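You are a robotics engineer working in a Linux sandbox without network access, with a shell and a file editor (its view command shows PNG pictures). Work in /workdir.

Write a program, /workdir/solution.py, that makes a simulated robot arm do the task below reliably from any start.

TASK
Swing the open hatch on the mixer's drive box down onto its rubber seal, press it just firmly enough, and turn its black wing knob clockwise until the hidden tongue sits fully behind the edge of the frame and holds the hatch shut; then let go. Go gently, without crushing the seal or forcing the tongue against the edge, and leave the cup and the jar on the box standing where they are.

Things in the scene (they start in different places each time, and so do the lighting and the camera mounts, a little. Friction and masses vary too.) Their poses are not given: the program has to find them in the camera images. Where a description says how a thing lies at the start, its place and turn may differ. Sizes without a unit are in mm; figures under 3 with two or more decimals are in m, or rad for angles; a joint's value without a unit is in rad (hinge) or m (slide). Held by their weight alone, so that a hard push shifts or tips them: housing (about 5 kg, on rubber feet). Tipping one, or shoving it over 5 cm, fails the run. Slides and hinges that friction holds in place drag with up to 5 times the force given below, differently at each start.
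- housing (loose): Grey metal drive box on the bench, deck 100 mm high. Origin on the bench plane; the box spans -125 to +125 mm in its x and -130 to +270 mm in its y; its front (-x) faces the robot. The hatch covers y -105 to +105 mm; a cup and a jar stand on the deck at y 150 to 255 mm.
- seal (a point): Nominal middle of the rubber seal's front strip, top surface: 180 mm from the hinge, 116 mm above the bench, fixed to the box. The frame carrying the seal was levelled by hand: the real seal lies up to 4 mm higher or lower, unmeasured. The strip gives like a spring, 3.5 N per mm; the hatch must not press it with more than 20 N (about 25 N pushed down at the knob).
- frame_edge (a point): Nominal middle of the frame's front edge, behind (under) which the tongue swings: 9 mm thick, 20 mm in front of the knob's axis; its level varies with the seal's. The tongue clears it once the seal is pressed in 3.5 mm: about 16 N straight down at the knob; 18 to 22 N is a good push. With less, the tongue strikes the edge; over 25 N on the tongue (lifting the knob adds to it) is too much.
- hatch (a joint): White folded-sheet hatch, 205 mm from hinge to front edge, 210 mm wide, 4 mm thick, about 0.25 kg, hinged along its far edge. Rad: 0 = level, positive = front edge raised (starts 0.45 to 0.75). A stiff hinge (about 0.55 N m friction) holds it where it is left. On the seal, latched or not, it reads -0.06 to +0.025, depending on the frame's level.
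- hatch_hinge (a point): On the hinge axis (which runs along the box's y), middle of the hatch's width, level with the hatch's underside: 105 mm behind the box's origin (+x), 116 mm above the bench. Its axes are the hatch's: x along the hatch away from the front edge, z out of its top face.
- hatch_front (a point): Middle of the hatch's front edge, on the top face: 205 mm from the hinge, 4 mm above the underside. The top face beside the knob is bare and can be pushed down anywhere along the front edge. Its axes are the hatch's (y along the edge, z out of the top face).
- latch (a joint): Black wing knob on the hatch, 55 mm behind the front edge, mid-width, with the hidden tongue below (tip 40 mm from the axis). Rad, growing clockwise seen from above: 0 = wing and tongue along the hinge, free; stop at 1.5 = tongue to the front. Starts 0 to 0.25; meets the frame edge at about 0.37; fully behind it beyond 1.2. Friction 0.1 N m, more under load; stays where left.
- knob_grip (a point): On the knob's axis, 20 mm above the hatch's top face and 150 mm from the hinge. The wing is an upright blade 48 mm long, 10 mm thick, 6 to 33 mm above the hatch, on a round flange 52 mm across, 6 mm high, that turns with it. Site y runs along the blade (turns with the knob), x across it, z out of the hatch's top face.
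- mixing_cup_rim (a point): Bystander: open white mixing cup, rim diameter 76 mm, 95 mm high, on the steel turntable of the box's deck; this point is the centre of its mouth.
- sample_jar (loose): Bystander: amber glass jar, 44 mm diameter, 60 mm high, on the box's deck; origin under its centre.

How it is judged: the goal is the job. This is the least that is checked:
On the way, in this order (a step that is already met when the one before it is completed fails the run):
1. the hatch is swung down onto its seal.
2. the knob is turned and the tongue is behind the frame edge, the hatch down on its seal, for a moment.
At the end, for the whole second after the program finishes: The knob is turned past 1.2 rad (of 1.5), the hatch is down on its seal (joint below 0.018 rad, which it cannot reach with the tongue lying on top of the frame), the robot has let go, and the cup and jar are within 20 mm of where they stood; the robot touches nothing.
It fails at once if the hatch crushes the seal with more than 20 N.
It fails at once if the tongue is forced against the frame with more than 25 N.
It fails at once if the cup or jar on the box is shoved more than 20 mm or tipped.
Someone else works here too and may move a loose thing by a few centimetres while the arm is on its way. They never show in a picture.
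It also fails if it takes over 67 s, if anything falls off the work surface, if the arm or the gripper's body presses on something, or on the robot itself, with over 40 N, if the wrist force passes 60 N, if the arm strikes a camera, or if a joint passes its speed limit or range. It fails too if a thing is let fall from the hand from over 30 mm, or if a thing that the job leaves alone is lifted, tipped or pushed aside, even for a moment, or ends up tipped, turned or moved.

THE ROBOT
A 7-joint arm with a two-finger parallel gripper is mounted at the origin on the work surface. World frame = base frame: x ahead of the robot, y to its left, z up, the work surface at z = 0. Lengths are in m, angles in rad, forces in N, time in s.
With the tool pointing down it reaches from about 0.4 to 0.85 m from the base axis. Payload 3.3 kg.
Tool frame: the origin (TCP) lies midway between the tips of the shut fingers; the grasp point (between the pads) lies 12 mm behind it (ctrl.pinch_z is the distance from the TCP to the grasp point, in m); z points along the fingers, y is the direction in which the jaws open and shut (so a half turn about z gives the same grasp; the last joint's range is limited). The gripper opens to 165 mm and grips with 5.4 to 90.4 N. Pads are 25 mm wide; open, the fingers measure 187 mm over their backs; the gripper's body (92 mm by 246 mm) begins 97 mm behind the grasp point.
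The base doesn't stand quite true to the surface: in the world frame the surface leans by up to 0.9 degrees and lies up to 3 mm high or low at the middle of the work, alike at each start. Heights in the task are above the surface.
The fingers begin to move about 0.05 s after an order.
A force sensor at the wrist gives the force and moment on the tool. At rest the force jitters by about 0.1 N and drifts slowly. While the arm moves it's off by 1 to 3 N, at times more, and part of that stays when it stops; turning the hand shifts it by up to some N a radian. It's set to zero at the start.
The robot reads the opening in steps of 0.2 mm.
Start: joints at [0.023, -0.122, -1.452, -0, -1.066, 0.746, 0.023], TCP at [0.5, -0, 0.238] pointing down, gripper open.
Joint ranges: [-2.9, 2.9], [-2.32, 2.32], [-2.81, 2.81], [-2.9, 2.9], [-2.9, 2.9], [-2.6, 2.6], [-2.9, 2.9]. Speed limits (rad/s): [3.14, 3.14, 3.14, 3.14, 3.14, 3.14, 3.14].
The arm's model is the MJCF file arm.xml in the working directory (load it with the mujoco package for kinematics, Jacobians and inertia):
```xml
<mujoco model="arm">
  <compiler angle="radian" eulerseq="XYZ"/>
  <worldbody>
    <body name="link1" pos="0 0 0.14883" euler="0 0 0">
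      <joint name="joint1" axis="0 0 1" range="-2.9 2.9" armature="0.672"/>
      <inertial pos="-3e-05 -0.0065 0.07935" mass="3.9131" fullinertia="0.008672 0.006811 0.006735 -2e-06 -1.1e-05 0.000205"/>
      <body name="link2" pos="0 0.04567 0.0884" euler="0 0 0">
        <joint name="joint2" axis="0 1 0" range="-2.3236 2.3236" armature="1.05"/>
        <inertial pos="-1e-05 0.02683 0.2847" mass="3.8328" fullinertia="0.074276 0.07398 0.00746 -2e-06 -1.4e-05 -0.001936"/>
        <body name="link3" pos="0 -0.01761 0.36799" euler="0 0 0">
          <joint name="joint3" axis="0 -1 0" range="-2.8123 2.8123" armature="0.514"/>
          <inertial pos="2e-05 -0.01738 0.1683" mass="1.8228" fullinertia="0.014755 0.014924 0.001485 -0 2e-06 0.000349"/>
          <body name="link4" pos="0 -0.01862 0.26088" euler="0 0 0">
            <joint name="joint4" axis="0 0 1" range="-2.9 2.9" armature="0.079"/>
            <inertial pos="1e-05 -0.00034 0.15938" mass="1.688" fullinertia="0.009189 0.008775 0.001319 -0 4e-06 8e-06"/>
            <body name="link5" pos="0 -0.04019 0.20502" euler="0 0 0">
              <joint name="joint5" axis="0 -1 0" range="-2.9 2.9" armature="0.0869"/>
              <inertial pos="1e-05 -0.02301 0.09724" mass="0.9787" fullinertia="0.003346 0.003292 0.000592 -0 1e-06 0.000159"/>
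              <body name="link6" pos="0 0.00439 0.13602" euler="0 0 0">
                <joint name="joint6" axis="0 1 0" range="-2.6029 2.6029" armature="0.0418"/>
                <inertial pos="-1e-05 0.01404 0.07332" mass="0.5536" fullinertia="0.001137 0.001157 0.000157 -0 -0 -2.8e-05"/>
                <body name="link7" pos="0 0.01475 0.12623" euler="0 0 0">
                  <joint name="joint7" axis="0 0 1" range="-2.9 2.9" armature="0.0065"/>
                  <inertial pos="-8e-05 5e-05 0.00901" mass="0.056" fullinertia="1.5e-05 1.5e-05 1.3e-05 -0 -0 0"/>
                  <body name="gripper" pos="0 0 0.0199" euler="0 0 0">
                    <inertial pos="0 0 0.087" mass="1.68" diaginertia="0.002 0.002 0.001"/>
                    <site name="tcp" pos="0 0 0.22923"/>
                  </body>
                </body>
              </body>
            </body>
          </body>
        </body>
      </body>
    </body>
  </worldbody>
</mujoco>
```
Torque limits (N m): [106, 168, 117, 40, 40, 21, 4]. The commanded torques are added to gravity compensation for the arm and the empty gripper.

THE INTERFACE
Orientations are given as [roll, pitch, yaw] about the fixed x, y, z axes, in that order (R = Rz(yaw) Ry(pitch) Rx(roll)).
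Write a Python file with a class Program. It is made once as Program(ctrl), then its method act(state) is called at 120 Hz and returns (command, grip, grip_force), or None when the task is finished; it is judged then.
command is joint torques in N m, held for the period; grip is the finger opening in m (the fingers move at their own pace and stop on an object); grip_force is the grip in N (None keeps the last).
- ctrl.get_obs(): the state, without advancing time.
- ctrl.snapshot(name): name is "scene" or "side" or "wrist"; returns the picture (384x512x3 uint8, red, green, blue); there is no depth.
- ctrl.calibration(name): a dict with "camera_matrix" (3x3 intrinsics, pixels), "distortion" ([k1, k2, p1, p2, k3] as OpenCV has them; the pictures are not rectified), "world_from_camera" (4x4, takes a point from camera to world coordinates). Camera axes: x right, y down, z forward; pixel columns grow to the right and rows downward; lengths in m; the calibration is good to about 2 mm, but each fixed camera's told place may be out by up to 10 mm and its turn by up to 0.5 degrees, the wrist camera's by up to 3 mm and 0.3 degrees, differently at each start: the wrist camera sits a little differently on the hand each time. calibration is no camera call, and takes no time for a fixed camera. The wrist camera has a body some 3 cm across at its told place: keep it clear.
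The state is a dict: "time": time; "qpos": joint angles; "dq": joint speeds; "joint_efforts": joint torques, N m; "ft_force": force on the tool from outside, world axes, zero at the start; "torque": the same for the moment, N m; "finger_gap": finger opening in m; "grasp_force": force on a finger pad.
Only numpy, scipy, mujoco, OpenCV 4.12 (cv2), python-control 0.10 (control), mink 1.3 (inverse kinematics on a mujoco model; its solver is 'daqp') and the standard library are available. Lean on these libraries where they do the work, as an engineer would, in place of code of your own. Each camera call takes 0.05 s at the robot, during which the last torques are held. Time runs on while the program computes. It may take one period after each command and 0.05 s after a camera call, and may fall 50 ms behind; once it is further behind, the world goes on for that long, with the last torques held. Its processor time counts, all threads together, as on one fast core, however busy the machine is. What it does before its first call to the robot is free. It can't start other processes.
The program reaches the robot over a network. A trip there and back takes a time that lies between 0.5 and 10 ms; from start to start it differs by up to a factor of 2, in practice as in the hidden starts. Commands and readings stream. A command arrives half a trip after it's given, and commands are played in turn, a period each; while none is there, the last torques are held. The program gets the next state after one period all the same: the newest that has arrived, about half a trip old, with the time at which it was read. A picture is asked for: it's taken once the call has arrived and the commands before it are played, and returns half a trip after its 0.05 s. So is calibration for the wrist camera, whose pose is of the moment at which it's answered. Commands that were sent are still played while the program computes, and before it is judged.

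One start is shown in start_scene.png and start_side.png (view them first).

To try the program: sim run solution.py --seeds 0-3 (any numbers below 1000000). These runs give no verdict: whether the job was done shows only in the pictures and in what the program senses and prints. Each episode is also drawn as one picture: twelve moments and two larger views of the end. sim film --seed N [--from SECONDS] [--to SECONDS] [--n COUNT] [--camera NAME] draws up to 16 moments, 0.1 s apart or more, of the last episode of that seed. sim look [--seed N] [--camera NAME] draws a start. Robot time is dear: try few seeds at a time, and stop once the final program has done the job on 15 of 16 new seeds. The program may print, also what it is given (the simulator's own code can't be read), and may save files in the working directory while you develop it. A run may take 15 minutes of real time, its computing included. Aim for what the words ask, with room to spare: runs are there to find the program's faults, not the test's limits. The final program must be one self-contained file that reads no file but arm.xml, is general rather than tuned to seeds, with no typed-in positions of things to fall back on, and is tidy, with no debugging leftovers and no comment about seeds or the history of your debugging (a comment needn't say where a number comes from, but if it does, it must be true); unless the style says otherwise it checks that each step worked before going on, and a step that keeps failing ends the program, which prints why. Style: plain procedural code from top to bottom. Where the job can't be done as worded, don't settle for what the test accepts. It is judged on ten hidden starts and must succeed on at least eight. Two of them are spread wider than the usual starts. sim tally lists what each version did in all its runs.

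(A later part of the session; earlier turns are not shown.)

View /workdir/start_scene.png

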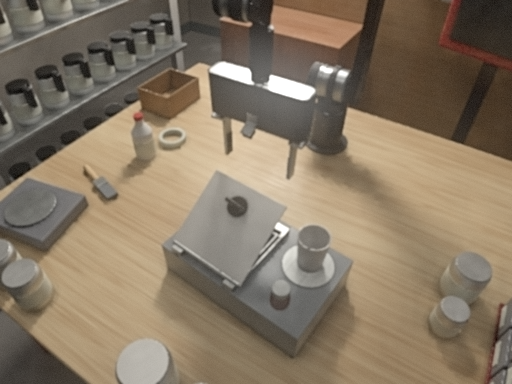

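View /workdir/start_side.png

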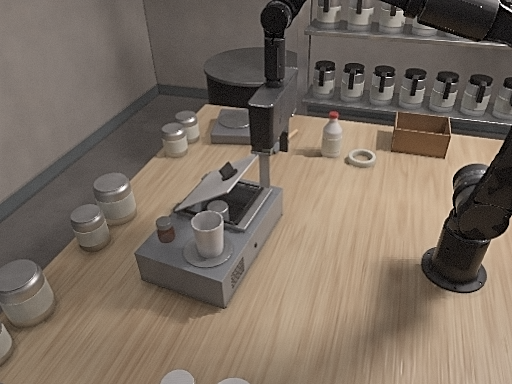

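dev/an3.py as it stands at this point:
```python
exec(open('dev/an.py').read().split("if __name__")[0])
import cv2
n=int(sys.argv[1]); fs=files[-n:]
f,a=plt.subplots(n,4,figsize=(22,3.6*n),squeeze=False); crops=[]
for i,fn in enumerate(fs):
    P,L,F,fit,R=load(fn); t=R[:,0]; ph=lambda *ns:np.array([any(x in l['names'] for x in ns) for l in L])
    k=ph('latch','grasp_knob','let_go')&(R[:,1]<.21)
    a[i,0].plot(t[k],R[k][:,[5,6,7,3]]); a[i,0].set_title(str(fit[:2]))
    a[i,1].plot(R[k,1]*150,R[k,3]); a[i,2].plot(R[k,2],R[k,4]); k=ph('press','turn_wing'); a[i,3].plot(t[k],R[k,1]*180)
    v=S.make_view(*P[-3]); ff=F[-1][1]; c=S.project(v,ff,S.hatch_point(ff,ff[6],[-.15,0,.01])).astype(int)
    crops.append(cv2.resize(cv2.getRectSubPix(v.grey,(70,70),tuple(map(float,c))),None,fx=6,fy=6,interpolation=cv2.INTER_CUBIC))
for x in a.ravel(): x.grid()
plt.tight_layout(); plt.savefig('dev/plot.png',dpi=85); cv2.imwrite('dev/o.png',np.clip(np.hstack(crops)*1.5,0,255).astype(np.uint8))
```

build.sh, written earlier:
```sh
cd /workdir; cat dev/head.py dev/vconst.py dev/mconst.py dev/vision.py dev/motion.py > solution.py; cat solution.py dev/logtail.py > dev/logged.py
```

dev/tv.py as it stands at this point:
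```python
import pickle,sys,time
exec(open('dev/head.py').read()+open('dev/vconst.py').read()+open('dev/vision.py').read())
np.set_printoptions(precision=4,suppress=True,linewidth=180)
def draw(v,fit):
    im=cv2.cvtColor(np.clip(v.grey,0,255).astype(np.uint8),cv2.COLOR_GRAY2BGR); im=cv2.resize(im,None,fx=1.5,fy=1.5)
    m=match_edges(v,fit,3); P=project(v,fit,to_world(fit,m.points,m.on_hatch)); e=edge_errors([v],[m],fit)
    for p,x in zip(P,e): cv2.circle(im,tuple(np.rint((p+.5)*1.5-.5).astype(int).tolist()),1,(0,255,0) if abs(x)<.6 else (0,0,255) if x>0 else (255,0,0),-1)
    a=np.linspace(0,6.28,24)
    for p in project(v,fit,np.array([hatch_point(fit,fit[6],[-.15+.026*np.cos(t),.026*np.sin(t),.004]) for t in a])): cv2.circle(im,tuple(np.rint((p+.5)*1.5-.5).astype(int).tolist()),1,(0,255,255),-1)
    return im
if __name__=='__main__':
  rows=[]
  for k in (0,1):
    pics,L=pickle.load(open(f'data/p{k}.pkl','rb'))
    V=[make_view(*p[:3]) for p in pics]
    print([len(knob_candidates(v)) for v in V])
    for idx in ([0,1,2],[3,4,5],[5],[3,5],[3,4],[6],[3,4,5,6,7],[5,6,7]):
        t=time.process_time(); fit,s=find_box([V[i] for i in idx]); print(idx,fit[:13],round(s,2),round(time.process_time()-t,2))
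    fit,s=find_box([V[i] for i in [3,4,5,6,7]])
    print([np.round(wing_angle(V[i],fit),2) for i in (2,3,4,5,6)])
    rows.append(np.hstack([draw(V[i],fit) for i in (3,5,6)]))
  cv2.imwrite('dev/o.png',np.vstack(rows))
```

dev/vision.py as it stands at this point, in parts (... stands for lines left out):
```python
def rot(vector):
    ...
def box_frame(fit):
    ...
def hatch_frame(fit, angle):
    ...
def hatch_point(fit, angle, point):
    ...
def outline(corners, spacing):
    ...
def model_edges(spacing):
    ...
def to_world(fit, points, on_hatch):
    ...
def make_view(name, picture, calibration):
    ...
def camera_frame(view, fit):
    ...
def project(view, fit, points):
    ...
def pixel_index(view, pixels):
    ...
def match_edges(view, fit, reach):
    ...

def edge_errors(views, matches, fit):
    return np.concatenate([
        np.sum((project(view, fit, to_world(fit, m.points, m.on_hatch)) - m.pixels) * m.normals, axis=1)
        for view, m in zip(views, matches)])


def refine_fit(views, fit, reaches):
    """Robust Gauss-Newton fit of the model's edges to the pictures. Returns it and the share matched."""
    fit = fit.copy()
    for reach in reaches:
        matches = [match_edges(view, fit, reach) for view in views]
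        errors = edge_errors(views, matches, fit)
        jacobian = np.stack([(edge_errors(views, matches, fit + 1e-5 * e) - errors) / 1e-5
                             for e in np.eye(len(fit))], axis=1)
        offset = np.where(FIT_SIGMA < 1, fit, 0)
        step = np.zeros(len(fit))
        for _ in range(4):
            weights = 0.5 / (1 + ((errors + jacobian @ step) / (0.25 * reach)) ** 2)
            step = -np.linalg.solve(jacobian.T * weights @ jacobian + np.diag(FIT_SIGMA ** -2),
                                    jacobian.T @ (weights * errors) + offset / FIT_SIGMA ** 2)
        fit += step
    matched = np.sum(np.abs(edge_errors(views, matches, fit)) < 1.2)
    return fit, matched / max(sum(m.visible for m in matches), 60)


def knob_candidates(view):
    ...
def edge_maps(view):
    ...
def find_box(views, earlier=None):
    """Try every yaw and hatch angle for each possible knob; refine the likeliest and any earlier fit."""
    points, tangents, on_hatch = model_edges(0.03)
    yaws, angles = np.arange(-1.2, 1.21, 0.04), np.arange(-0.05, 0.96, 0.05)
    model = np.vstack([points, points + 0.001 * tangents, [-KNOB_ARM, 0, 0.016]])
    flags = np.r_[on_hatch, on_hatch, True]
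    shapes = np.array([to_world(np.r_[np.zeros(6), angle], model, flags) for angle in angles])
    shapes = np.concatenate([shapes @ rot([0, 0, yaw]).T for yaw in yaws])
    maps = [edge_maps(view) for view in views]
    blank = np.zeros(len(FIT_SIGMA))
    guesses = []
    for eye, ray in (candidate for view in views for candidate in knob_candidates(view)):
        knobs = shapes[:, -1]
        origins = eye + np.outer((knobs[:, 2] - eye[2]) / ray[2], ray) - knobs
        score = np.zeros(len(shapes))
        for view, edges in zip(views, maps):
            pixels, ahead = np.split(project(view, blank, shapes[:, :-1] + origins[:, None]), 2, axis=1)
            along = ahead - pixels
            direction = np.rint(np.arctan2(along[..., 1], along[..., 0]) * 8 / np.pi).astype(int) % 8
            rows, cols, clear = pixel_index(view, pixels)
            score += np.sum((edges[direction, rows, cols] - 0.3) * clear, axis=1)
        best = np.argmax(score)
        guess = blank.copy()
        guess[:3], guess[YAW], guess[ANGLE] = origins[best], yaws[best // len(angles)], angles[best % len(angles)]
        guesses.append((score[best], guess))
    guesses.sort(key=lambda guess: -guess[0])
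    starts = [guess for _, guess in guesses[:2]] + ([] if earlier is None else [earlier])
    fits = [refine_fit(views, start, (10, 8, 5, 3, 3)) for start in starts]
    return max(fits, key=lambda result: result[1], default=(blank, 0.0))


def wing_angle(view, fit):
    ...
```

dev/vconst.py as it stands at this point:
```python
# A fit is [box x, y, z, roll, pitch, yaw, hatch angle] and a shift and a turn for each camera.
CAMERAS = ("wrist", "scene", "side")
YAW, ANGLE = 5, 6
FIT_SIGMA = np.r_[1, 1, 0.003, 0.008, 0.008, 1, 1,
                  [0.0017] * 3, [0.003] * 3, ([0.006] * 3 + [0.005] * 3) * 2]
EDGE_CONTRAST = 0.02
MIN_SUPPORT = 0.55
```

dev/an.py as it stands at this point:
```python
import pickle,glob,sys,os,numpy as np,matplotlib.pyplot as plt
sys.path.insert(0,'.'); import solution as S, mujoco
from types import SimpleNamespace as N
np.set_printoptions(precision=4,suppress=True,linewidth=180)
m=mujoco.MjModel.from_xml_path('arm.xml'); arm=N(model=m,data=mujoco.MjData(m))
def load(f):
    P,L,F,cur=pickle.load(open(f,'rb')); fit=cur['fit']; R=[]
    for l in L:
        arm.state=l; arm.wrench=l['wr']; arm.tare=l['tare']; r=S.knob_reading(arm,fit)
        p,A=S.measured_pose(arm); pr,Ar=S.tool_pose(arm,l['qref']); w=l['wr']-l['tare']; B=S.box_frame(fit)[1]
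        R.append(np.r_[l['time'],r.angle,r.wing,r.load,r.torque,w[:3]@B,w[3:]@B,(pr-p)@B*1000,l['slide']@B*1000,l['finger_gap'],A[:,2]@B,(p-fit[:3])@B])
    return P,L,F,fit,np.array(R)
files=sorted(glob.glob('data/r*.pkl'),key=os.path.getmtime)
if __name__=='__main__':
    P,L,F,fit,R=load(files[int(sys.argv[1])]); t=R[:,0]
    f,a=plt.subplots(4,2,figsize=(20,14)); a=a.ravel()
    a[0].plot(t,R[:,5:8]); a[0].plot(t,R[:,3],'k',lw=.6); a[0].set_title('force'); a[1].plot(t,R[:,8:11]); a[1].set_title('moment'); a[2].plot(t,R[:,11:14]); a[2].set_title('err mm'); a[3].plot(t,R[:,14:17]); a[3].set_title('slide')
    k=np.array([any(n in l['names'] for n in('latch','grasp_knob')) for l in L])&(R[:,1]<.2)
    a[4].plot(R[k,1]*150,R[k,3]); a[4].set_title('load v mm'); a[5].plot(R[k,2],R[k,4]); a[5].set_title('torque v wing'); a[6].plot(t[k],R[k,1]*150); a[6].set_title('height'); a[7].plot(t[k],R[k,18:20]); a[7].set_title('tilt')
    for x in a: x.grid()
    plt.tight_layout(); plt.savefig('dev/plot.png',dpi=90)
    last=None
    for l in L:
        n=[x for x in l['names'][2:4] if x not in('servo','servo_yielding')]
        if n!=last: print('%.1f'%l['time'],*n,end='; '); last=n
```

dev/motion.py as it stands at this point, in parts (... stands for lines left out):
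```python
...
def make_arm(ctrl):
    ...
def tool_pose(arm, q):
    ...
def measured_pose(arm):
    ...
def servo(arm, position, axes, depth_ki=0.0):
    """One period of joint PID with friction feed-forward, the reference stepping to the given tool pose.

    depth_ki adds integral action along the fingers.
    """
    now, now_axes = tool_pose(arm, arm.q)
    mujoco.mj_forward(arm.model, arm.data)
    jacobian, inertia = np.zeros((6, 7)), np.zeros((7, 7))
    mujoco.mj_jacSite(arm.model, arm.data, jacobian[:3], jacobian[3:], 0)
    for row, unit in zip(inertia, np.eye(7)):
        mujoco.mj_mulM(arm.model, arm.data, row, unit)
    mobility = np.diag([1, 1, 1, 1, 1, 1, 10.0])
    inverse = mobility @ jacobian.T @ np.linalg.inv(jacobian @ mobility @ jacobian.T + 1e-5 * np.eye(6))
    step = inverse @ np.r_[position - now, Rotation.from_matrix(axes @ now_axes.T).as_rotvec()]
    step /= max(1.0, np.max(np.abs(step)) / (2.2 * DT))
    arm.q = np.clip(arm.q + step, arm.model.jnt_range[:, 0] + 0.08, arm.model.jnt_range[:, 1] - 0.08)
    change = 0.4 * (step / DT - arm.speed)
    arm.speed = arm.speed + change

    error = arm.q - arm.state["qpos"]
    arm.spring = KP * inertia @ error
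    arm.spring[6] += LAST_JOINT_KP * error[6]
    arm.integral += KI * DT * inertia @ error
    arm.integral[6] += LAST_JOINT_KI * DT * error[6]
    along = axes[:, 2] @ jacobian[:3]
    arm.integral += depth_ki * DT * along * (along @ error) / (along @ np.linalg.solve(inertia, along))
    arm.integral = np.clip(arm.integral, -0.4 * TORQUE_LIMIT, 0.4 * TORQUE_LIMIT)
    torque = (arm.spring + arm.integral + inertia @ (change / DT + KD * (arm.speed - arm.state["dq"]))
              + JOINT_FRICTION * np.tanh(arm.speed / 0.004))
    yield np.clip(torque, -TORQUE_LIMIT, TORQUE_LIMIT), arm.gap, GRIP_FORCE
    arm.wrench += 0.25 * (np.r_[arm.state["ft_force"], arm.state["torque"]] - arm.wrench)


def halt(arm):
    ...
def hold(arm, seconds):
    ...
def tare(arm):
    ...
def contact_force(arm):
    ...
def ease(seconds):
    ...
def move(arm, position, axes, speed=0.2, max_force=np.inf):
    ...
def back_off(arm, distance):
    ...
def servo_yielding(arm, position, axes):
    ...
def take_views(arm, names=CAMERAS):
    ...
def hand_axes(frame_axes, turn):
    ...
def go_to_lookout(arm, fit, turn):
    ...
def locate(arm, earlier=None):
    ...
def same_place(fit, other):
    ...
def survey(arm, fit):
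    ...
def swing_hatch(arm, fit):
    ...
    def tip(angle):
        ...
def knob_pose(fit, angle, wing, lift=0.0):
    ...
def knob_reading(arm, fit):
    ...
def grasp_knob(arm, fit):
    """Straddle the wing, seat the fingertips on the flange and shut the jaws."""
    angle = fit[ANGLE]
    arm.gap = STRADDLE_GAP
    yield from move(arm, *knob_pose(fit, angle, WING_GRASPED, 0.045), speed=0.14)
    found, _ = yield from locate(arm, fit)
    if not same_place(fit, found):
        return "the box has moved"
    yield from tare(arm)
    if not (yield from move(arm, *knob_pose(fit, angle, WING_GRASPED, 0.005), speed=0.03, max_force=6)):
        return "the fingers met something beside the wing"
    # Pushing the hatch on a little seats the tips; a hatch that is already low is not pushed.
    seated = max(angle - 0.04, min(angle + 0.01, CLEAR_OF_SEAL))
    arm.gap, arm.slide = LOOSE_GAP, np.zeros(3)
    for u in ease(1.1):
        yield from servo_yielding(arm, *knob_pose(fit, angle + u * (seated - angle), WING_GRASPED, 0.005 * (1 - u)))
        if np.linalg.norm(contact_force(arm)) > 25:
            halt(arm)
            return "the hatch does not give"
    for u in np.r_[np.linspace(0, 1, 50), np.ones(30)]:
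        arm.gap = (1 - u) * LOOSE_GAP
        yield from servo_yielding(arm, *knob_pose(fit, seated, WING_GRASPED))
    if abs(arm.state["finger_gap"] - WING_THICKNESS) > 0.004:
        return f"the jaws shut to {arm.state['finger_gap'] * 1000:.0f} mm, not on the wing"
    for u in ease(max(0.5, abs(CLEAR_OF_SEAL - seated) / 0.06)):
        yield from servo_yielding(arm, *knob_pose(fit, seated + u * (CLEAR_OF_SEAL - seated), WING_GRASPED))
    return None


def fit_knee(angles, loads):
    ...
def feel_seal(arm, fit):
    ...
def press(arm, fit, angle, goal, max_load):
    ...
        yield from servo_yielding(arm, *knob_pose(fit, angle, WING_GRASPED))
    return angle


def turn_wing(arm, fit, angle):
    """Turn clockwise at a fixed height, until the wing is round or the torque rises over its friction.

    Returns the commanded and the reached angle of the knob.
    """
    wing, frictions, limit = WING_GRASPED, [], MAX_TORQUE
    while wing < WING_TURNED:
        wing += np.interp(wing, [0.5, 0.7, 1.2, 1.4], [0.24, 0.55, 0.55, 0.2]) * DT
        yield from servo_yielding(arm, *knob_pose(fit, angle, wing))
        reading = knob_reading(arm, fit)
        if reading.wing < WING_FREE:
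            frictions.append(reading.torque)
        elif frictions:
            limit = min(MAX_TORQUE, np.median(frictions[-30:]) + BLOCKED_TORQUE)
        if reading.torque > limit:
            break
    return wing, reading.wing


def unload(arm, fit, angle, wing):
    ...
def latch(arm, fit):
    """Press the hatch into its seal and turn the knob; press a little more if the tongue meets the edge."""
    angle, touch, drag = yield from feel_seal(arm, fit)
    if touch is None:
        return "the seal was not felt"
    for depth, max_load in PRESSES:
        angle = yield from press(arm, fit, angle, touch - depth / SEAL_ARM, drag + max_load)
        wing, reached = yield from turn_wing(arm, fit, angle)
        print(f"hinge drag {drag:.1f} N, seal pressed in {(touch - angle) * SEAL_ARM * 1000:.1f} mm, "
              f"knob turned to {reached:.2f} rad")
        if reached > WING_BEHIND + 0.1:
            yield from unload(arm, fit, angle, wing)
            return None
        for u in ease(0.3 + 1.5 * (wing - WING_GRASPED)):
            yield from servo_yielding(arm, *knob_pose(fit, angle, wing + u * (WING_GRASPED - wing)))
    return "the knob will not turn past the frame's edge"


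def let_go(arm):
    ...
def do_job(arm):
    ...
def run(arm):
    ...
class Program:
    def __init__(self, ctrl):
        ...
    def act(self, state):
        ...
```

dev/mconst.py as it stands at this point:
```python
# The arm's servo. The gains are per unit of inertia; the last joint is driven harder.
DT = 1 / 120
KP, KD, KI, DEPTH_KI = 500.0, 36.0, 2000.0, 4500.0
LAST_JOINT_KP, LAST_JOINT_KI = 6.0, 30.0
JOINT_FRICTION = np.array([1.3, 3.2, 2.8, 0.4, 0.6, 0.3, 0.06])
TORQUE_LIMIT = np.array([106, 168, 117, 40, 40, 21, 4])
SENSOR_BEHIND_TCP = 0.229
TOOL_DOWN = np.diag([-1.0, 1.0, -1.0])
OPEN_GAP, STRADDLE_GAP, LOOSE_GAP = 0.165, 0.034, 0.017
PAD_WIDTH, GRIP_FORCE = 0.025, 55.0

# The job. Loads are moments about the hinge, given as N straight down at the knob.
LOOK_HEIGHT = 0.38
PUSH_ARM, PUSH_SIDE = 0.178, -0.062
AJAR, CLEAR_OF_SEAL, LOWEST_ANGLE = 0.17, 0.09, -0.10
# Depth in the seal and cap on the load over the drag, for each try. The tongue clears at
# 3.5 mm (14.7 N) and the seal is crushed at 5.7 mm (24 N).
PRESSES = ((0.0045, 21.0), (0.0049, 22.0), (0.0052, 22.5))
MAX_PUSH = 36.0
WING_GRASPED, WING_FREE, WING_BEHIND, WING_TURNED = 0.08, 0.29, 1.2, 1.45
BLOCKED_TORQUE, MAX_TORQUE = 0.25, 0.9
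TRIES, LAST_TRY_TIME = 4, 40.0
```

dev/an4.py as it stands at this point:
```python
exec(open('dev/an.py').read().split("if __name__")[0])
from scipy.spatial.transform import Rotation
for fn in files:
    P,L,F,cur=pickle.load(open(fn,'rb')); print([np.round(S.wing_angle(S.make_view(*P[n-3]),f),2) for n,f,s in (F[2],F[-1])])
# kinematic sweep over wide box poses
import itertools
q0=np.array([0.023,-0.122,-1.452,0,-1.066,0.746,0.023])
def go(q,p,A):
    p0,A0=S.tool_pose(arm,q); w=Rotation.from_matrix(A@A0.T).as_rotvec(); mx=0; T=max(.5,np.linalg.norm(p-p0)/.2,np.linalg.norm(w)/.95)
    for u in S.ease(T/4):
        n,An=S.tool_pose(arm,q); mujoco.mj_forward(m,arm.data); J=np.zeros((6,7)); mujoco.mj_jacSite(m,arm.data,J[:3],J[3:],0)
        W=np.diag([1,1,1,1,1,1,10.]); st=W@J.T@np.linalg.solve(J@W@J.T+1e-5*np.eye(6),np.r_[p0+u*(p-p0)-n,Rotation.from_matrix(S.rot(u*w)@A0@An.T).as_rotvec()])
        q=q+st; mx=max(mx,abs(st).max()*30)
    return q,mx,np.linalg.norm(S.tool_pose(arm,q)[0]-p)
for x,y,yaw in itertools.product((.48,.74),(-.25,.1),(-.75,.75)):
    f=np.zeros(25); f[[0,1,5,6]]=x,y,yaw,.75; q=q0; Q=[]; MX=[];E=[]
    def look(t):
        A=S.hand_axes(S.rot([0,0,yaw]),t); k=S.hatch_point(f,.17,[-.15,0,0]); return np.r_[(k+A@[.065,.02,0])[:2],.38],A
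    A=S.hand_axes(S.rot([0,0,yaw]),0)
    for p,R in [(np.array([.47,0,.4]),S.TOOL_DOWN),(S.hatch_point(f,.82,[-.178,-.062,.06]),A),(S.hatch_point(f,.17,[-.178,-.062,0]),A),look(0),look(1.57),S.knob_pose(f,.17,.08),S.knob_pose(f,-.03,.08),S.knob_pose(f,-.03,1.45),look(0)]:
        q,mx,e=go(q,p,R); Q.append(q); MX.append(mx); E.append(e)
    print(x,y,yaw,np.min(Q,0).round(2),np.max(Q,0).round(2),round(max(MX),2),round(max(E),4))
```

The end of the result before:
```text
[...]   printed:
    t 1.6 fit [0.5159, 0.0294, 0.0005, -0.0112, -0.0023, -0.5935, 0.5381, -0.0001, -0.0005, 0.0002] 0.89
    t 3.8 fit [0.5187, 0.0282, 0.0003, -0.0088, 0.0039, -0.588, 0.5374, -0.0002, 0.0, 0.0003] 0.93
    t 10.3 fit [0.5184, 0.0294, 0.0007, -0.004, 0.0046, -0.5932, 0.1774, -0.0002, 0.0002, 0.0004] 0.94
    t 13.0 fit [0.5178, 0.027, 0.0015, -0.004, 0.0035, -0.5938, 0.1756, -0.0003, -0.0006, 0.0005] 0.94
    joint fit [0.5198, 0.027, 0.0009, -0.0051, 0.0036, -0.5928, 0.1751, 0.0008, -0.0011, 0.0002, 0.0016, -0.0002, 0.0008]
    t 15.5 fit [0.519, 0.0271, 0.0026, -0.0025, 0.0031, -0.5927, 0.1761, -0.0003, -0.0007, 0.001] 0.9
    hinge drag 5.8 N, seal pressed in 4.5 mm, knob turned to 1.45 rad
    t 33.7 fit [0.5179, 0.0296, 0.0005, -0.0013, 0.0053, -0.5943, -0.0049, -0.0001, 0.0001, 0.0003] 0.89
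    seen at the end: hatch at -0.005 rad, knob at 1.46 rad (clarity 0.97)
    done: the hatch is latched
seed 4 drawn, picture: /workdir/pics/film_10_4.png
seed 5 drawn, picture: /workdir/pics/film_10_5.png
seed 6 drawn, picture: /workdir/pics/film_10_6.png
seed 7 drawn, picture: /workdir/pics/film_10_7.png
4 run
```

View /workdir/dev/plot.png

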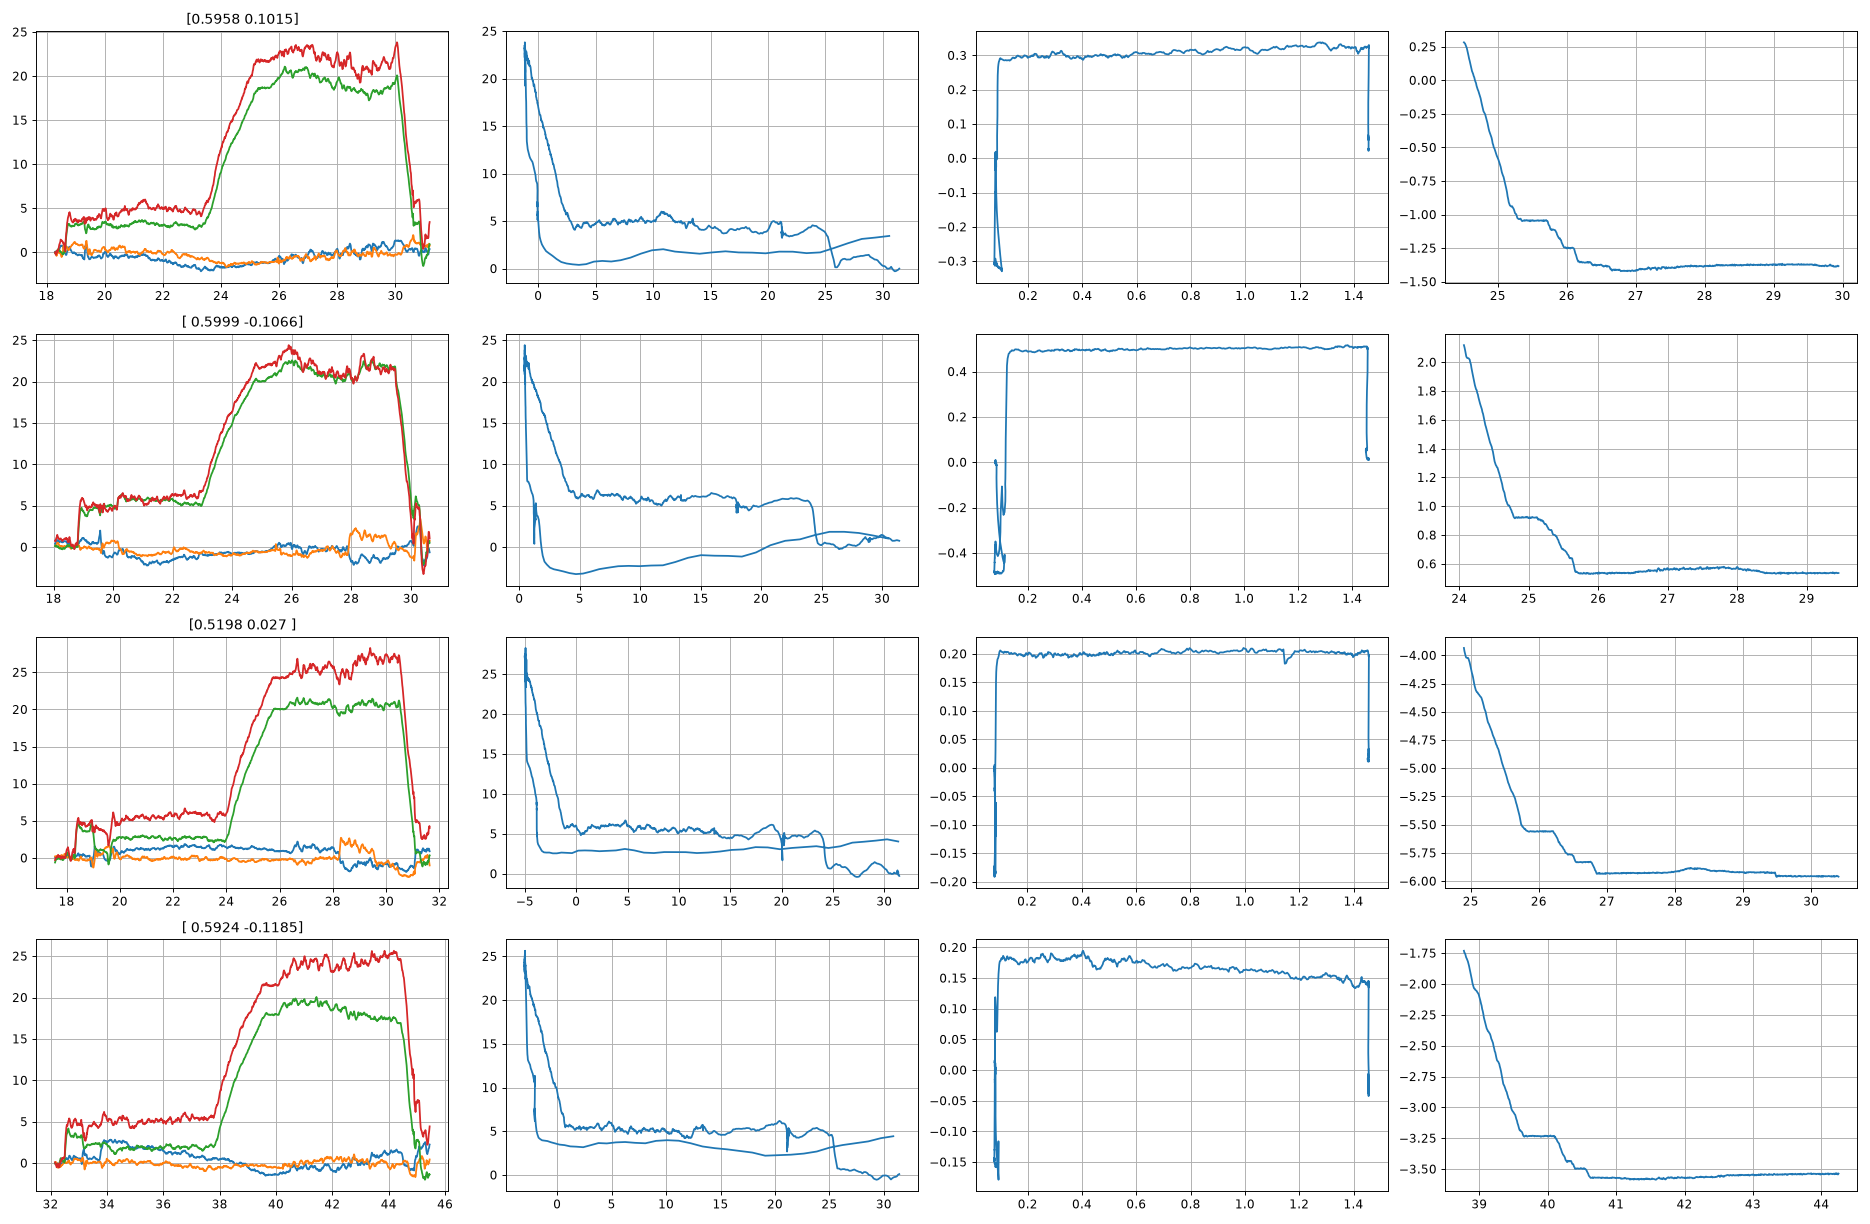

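```bash
cd /workdir; python - <<'E'
s=open('dev/vision.py').read()
s=s.replace('''def refine_fit(views, fit, reaches):
    """Robust Gauss-Newton fit of the model's edges to the pictures. Returns it and the share matched."""
    fit = fit.copy()
''','''def refine_fit(views, fit, reaches, earlier=None):
    """Robust Gauss-Newton fit of the model's edges to the pictures. Returns it and the share matched.

    The fixed cameras keep close to the corrections of an earlier fit, if there is one.
    """
    fit, expected, sigma = fit.copy(), np.zeros(len(fit)), FIT_SIGMA.copy()
    if earlier is not None:
        expected[FIXED_CAMERAS] = earlier[FIXED_CAMERAS]
        sigma[FIXED_CAMERAS] *= 0.1
''')
s=s.replace("offset = np.where(FIT_SIGMA < 1, fit, 0)\n        ","")
s=s.replace("np.diag(FIT_SIGMA ** -2)","np.diag(sigma ** -2)").replace("offset / FIT_SIGMA ** 2","(fit - expected) / sigma ** 2")
s=s.replace('''    blank = np.zeros(len(FIT_SIGMA))
''','''    blank = np.zeros(len(FIT_SIGMA))
    if earlier is not None:
        blank[FIXED_CAMERAS] = earlier[FIXED_CAMERAS]
''')
s=s.replace('''    starts = [guess for _, guess in guesses[:2]] + ([] if earlier is None else [earlier])
    fits = [refine_fit(views, start, (10, 8, 5, 3, 3)) for start in starts]
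''','''    fits = [refine_fit(views, guess, (10, 8, 5, 3, 3), earlier) for _, guess in guesses[:2]]
    if earlier is not None:
        fits.append(refine_fit(views, earlier, (5, 4, 3, 3), earlier))
''')
open('dev/vision.py','w').write(s)
s=open('dev/vconst.py').read()
s=s.replace("YAW, ANGLE = 5, 6","YAW, ANGLE, FIXED_CAMERAS = 5, 6, slice(13, 25)")
open('dev/vconst.py','w').write(s)
E
sh dev/build.sh; cat > dev/an5.py <<'E'
exec(open('dev/an.py').read().split("if __name__")[0])
rng=np.random.default_rng(0)
def dist(a,b): return 1000*max(np.linalg.norm(S.hatch_point(a,a[6],c)-S.hatch_point(b,b[6],c)) for c in ([-.205,-.105,0],[-.205,.105,0]))
for fn in files[int(sys.argv[1]):]:
    P,L,F,cur=pickle.load(open(fn,'rb')); e=None; out=[]
    for n,f0,s0 in F:
        V=[S.make_view(*p) for p in P[n-3:n]]
        f,s=S.find_box(V,e); txt='%.2f'%s
        if e is not None:
            txt+=' d%.0f'%dist(f,e) if abs(f[6]-e[6])<.1 else ' --'
            w=0
            for _ in range(2):
                g=e.copy(); th=rng.uniform(0,6.3); g[:2]+=rng.uniform(.015,.04)*np.array([np.cos(th),np.sin(th)]); g[5]+=rng.uniform(-.1,.1)
                w=max(w,dist(S.find_box(V,g)[0],f))
            txt+=' m%.0f'%w
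        else: txt+=' '+str(np.round([S.find_box([V[i] for i in c])[1] for c in ([0,2],[1,2])],2))
        out.append(txt); e=f
    print(f[:2],' | '.join(out))
E
python dev/an5.py 0
```

```text
[ 0.5767 -0.069 ] 0.93 [0.95 0.91] | 0.91 d1 m0 | 0.90 -- m0 | 0.90 d1 m0 | 0.87 d1 m0 | 0.91 -- m0
[ 0.591  -0.0451] 0.92 [0.98 0.9 ] | 0.88 d1 m0 | 0.93 -- m0 | 0.90 d1 m0 | 0.86 d2 m0 | 0.94 -- m0
[ 0.5988 -0.146 ] 0.92 [0.96 0.91] | 0.91 d1 m0 | 0.89 -- m0 | 0.91 d1 m0 | 0.88 d1 m0 | 0.89 -- m0
[ 0.5603 -0.0818] 0.92 [0.92 0.91] | 0.93 d0 m0 | 0.85 -- m0 | 0.87 d1 m0 | 0.86 d1 m0 | 0.89 -- m0
[0.5971 0.101 ] 0.92 [0.96 0.91] | 0.88 d0 m0 | 0.92 -- m0 | 0.92 d1 m0 | 0.86 d1 m0 | 0.92 -- m0
[ 0.6001 -0.105 ] 0.91 [0.92 0.92] | 0.93 d1 m0 | 0.96 -- m0 | 0.97 d0 m0 | 0.90 d1 m0 | 0.92 -- m0
[0.5161 0.0295] 0.89 [0.92 0.94] | 0.92 d1 m0 | 0.93 -- m0 | 0.92 d0 m0 | 0.89 d1 m0 | 0.88 -- m0
[ 0.5919 -0.1178] 0.90 [0.91 0.92] | 0.90 d1 m0 | 0.90 d1 m0 | 0.87 d1 m0 | 0.91 d1 m0 | 0.90 d1 m0 | 0.89 d1 m0 | 0.91 d1 m0 | 0.92 -- m0 | 0.90 d1 m0 | 0.86 d1 m0 | 0.92 -- m5
```

```bash
cd /workdir; sed -i 's/c)) < 0.010/c)) < 0.007/; s/if np.linalg.norm(contact_force(arm)) > 25:/if contact_force(arm)[2] > 21:/' dev/motion.py; sh dev/build.sh
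cat dev/logged.py > dev/fault1.py; cat >> dev/fault1.py <<'E'
PRESSES=((0.0026,21.0),)+PRESSES[:2]
_sw=swing_hatch; _n=[0]
def swing_hatch(arm,fit):
    global same_place
    _n[0]+=1
    if _n[0]>1: return (yield from _sw(arm,fit))
    sp=same_place; same_place=lambda a,b:True
    f=fit.copy(); f[:3]+=box_frame(f)[1]@[0.02,0.035,0]
    r=yield from _sw(arm,f); same_place=sp; return r
E
cat dev/logged.py > dev/fault2.py; cat >> dev/fault2.py <<'E'
_g2=grasp_knob; _n=[0]
def grasp_knob(arm,fit):
    global same_place
    _n[0]+=1
    if _n[0]>1: return (yield from _g2(arm,fit))
    sp=same_place; same_place=lambda a,b:True
    f=fit.copy(); f[:3]+=box_frame(f)[1]@[0.02,0.0,0]
    r=yield from _g2(arm,f); same_place=sp; return r
E
sim run dev/fault1.py --seeds 8; sim run dev/fault2.py --seeds 9; python dev/an3.py 2 2>/dev/null
```

View /workdir/dev/plot.png

```text
seed 8: ran (39.74 s, 2.73 s of it while the program computed)
  peaks (forces smoothed over 0.04 s; joint_speed as a share of its limit): {'wrist_N': 13.76, 'joint_speed': 0.63}
  printed:
    t 1.6 fit [0.6013, 0.1285, -0.0014, 0.0001, 0.0031, 0.554, 0.5088, 0.0007, -0.0002, -0.0002] 0.92
    t 4.5 fit [0.6014, 0.1284, -0.0012, -0.0021, 0.0033, 0.5562, 0.508, 0.001, -0.0001, 0.0001] 0.91
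    swinging the hatch: the fingers met something above the hatch
    t 8.1 fit [0.601, 0.1284, -0.0015, -0.001, 0.0068, 0.5556, 0.4949, 0.0003, 0.0006, 0.0005] 0.92
    t 10.4 fit [0.6016, 0.1285, -0.0011, -0.0016, 0.0025, 0.5557, 0.4871, 0.0011, 0.0001, 0.0001] 0.93
    t 16.7 fit [0.6015, 0.1285, -0.0004, -0.0017, 0.0015, 0.5549, 0.1783, 0.0005, -0.0008, 0.0003] 0.95
    t 19.3 fit [0.6018, 0.1288, -0.0002, 0.0007, -0.0007, 0.5545, 0.1779, 0.0002, -0.0011, 0.001] 0.94
    joint fit [0.6021, 0.1296, 0.0002, 0.0, -0.0009, 0.5551, 0.1722, 0.0006, -0.0012, 0.0001, 0.0013, -0.001, -0.0003]
    t 21.7 fit [0.6022, 0.1294, 0.0004, -0.0009, 0.0005, 0.5559, 0.1758, 0.0005, -0.0017, 0.0018] 0.9
    hinge drag 5.7 N, seal pressed in 2.6 mm, knob turned to 1.45 rad
    t 37.4 fit [0.6017, 0.1296, -0.0011, 0.0038, -0.002, 0.553, 0.0089, 0.0003, -0.0017, 0.0002] 0.92
    seen at the end: hatch at 0.009 rad, knob at 1.45 rad (clarity 0.96)
    done: the hatch is latched
seed 8 drawn, picture: /workdir/pics/film_11_8.png
1 run
seed 9: ran (44.73 s, 2.7 s of it while the program computed)
  peaks (forces smoothed over 0.04 s; joint_speed as a share of its limit): {'wrist_N': 20.27, 'joint_speed': 0.61}
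  printed:
    t 1.6 fit [0.5552, -0.1734, -0.0004, -0.003, 0.0013, 0.3649, 0.4597, -0.0006, -0.0, 0.001] 0.93
    t 5.0 fit [0.5556, -0.1737, -0.0003, -0.0047, 0.0, 0.3678, 0.4589, -0.0002, 0.0003, 0.0004] 0.94
    t 11.1 fit [0.5553, -0.1736, -0.0001, -0.0037, 0.0022, 0.3662, 0.1727, -0.0003, -0.0003, 0.0014] 0.91
    t 13.7 fit [0.5556, -0.1728, 0.0002, -0.0015, 0.0014, 0.3671, 0.1776, -0.0003, 0.0, 0.0021] 0.9
    joint fit [0.573, -0.1655, 0.0006, -0.0033, 0.0038, 0.3662, 0.1704, -0.0009, 0.0, 0.0014, -0.0003, -0.0014, -0.001]
    t 16.1 fit [0.554, -0.1734, -0.001, -0.0035, 0.004, 0.3662, 0.1732, -0.0004, 0.001, -0.0022] 0.86
    grasping the knob: the fingers met something beside the wing
    t 20.6 fit [0.5545, -0.1728, 0.0007, -0.0037, 0.0031, 0.3674, 0.1335, -0.0007, 0.0002, 0.0009] 0.91
    t 23.1 fit [0.5548, -0.1722, 0.0009, -0.0018, 0.0026, 0.3668, 0.1379, -0.0007, -0.0003, 0.0014] 0.91
    joint fit [0.5544, -0.1726, 0.0006, -0.0039, 0.0045, 0.3668, 0.1321, -0.0008, 0.0, 0.0013, -0.0001, -0.0013, -0.0009]
    t 25.5 fit [0.5553, -0.172, 0.0013, -0.0034, 0.0025, 0.3683, 0.1383, -0.0007, -0.001, 0.0021] 0.88
    hinge drag 5.4 N, seal pressed in 4.5 mm, knob turned to 1.45 rad
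    t 42.4 fit [0.5553, -0.1724, -0.0003, 0.0019, -0.0032, 0.3659, 0.0124, -0.0005, -0.0005, 0.0009] 0.92
    seen at the end: hatch at 0.012 rad, knob at 1.47 rad (clarity 0.91)
    done: the hatch is latched
seed 9 drawn, picture: /workdir/pics/film_12_9.png
1 run
```

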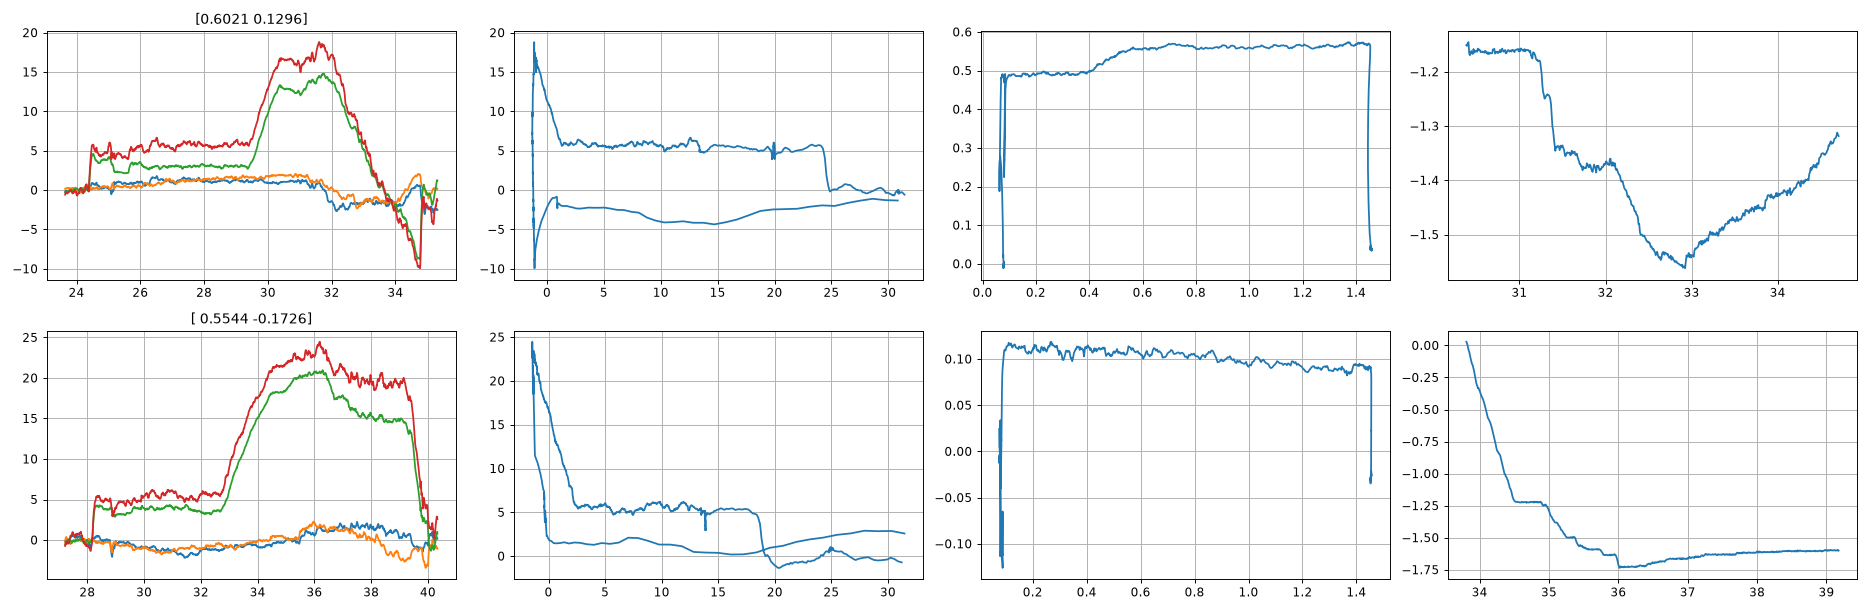

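```bash
cd /workdir; python - <<'E'
s=open('dev/motion.py').read()
s=s.replace('''    Returns the commanded and the reached angle of the knob.
''','''    Returns the commanded angles of the hatch and the knob, and the angle that the knob has reached.
''')
s=s.replace('''        if reading.wing < WING_FREE:
''','''        if contact_force(arm)[2] < MIN_PUSH:
            # Follow a hatch that the tongue draws down, so as never to pull against the tongue.
            angle = min(angle, max(reading.angle - 0.0005, angle - 0.02 * DT))
        if reading.wing < WING_FREE:
''')
s=s.replace("return wing, reading.wing","return angle, wing, reading.wing").replace("wing, reached = yield","angle, wing, reached = yield")
s=s.replace("mobility = np.diag([1, 1, 1, 1, 1, 1, 10.0])","""# The last joint does the turning, unless it is near the end of its range.
    mobility = np.diag([1, 1, 1, 1, 1, 1, np.interp(abs(arm.q[6]), [2.45, 2.7, 2.8], [10, 1, 0.05])])""")
open('dev/motion.py','w').write(s)
s=open('dev/mconst.py').read()
s=s.replace("MAX_PUSH = 36.0","MIN_PUSH, MAX_PUSH = 8.0, 36.0").replace("MAX_TORQUE = 0.25,","MAX_TORQUE = 0.18,")
open('dev/mconst.py','w').write(s)
s=open('dev/an4.py').read()
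s=s.replace("1,1,1,1,1,1,10.]","1,1,1,1,1,1,np.interp(abs(q[6]), [2.45, 2.7, 2.8], [10, 1, 0.05])]").replace("for fn in files:","for fn in []:").replace("(.48,.74),(-.25,.1),(-.75,.75)","(.45,.7),(-.27,.25),(-.85,.85)")
open('dev/an4.py','w').write(s)
E
sh dev/build.sh; python dev/an4.py
cat dev/logged.py > dev/fault1.py; echo 'PRESSES=((0.0006,21.0),(0.0026,21.0))+PRESSES[:1]' >> dev/fault1.py; sim run dev/fault1.py --seeds 10;  python dev/an3.py 1 2>/dev/null
```

View /workdir/dev/plot.png

```text
0.45 -0.27 -0.85 [-0.64 -0.27 -1.75 -0.01 -1.17  0.54 -1.33] [ 0.02  0.02 -1.13  0.05 -1.03  1.    0.46] 2.01 0.0
0.45 -0.27 0.85 [-0.72 -0.11 -1.62 -0.16 -1.13  0.58 -3.07] [ 0.02  0.14 -0.93  0.03 -0.95  1.06  0.02] 1.79 0.0
0.45 0.25 -0.85 [ 0.02 -0.26 -1.74 -0.03 -1.16  0.58 -0.18] [ 0.74 -0.   -1.07  0.16 -1.    1.    1.59] 2.11 0.0
0.45 0.25 0.85 [ 0.02 -0.27 -1.75 -0.05 -1.2   0.54 -2.06] [ 0.55  0.05 -1.13  0.01 -1.02  1.    0.02] 1.91 0.0
0.7 -0.27 -0.85 [-0.44 -0.11 -1.23 -0.02 -1.13  0.76 -1.11] [ 0.02  0.58 -0.66  0.08 -0.79  1.19  0.6 ] 1.93 0.0
0.7 -0.27 0.85 [-0.49 -0.11 -1.13 -0.16 -1.13  0.82 -2.88] [ 0.02  0.83 -0.14  0.03 -0.53  1.64  0.02] 1.79 0.0
0.7 0.25 -0.85 [ 0.02 -0.11 -1.23 -0.03 -1.13  0.76 -0.31] [ 0.51  0.57 -0.46  0.16 -0.78  1.34  1.36] 1.87 0.0
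0.7 0.25 0.85 [ 0.02 -0.11 -1.18 -0.08 -1.13  0.76 -2.18] [ 0.38  0.71 -0.45  0.02 -0.69  1.33  0.02] 1.84 0.0
seed 10: ran (38.65 s, 1.75 s of it while the program computed)
  peaks (forces smoothed over 0.04 s; joint_speed as a share of its limit): {'wrist_N': 16.31, 'joint_speed': 0.64}
  printed:
    t 1.6 fit [0.5476, -0.1785, -0.0018, -0.0046, -0.0013, -0.5649, 0.6318, -0.0004, -0.0, -0.0004] 0.9
    t 4.7 fit [0.5481, -0.1783, -0.0016, -0.0029, 0.0004, -0.5651, 0.6271, 0.0001, 0.0003, -0.0003] 0.89
    t 11.5 fit [0.5465, -0.1783, -0.0021, -0.0019, 0.004, -0.5707, 0.1679, 0.0002, -0.0005, -0.0005] 0.87
    t 14.1 fit [0.5466, -0.1796, -0.0023, -0.0048, 0.0025, -0.565, 0.1658, -0.0, -0.0019, -0.0004] 0.91
    joint fit [0.5482, -0.1803, -0.0016, -0.0039, 0.0013, -0.5669, 0.1646, 0.0008, -0.002, -0.0007, 0.0031, 0.001, 0.0009]
    t 16.5 fit [0.5478, -0.1808, -0.0013, -0.0043, 0.0021, -0.5658, 0.1647, 0.0007, -0.003, 0.001] 0.87
    hinge drag 5.8 N, seal pressed in 0.7 mm, knob turned to 0.39 rad
    hinge drag 5.8 N, seal pressed in 3.5 mm, knob turned to 1.45 rad
    t 36.3 fit [0.5488, -0.1795, -0.0019, -0.0015, -0.0, -0.5664, 0.0089, 0.0005, -0.0009, 0.0001] 0.91
    seen at the end: hatch at 0.009 rad, knob at 1.51 rad (clarity 0.96)
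    done: the hatch is latched
seed 10 drawn, picture: /workdir/pics/film_13_10.png
1 run
```

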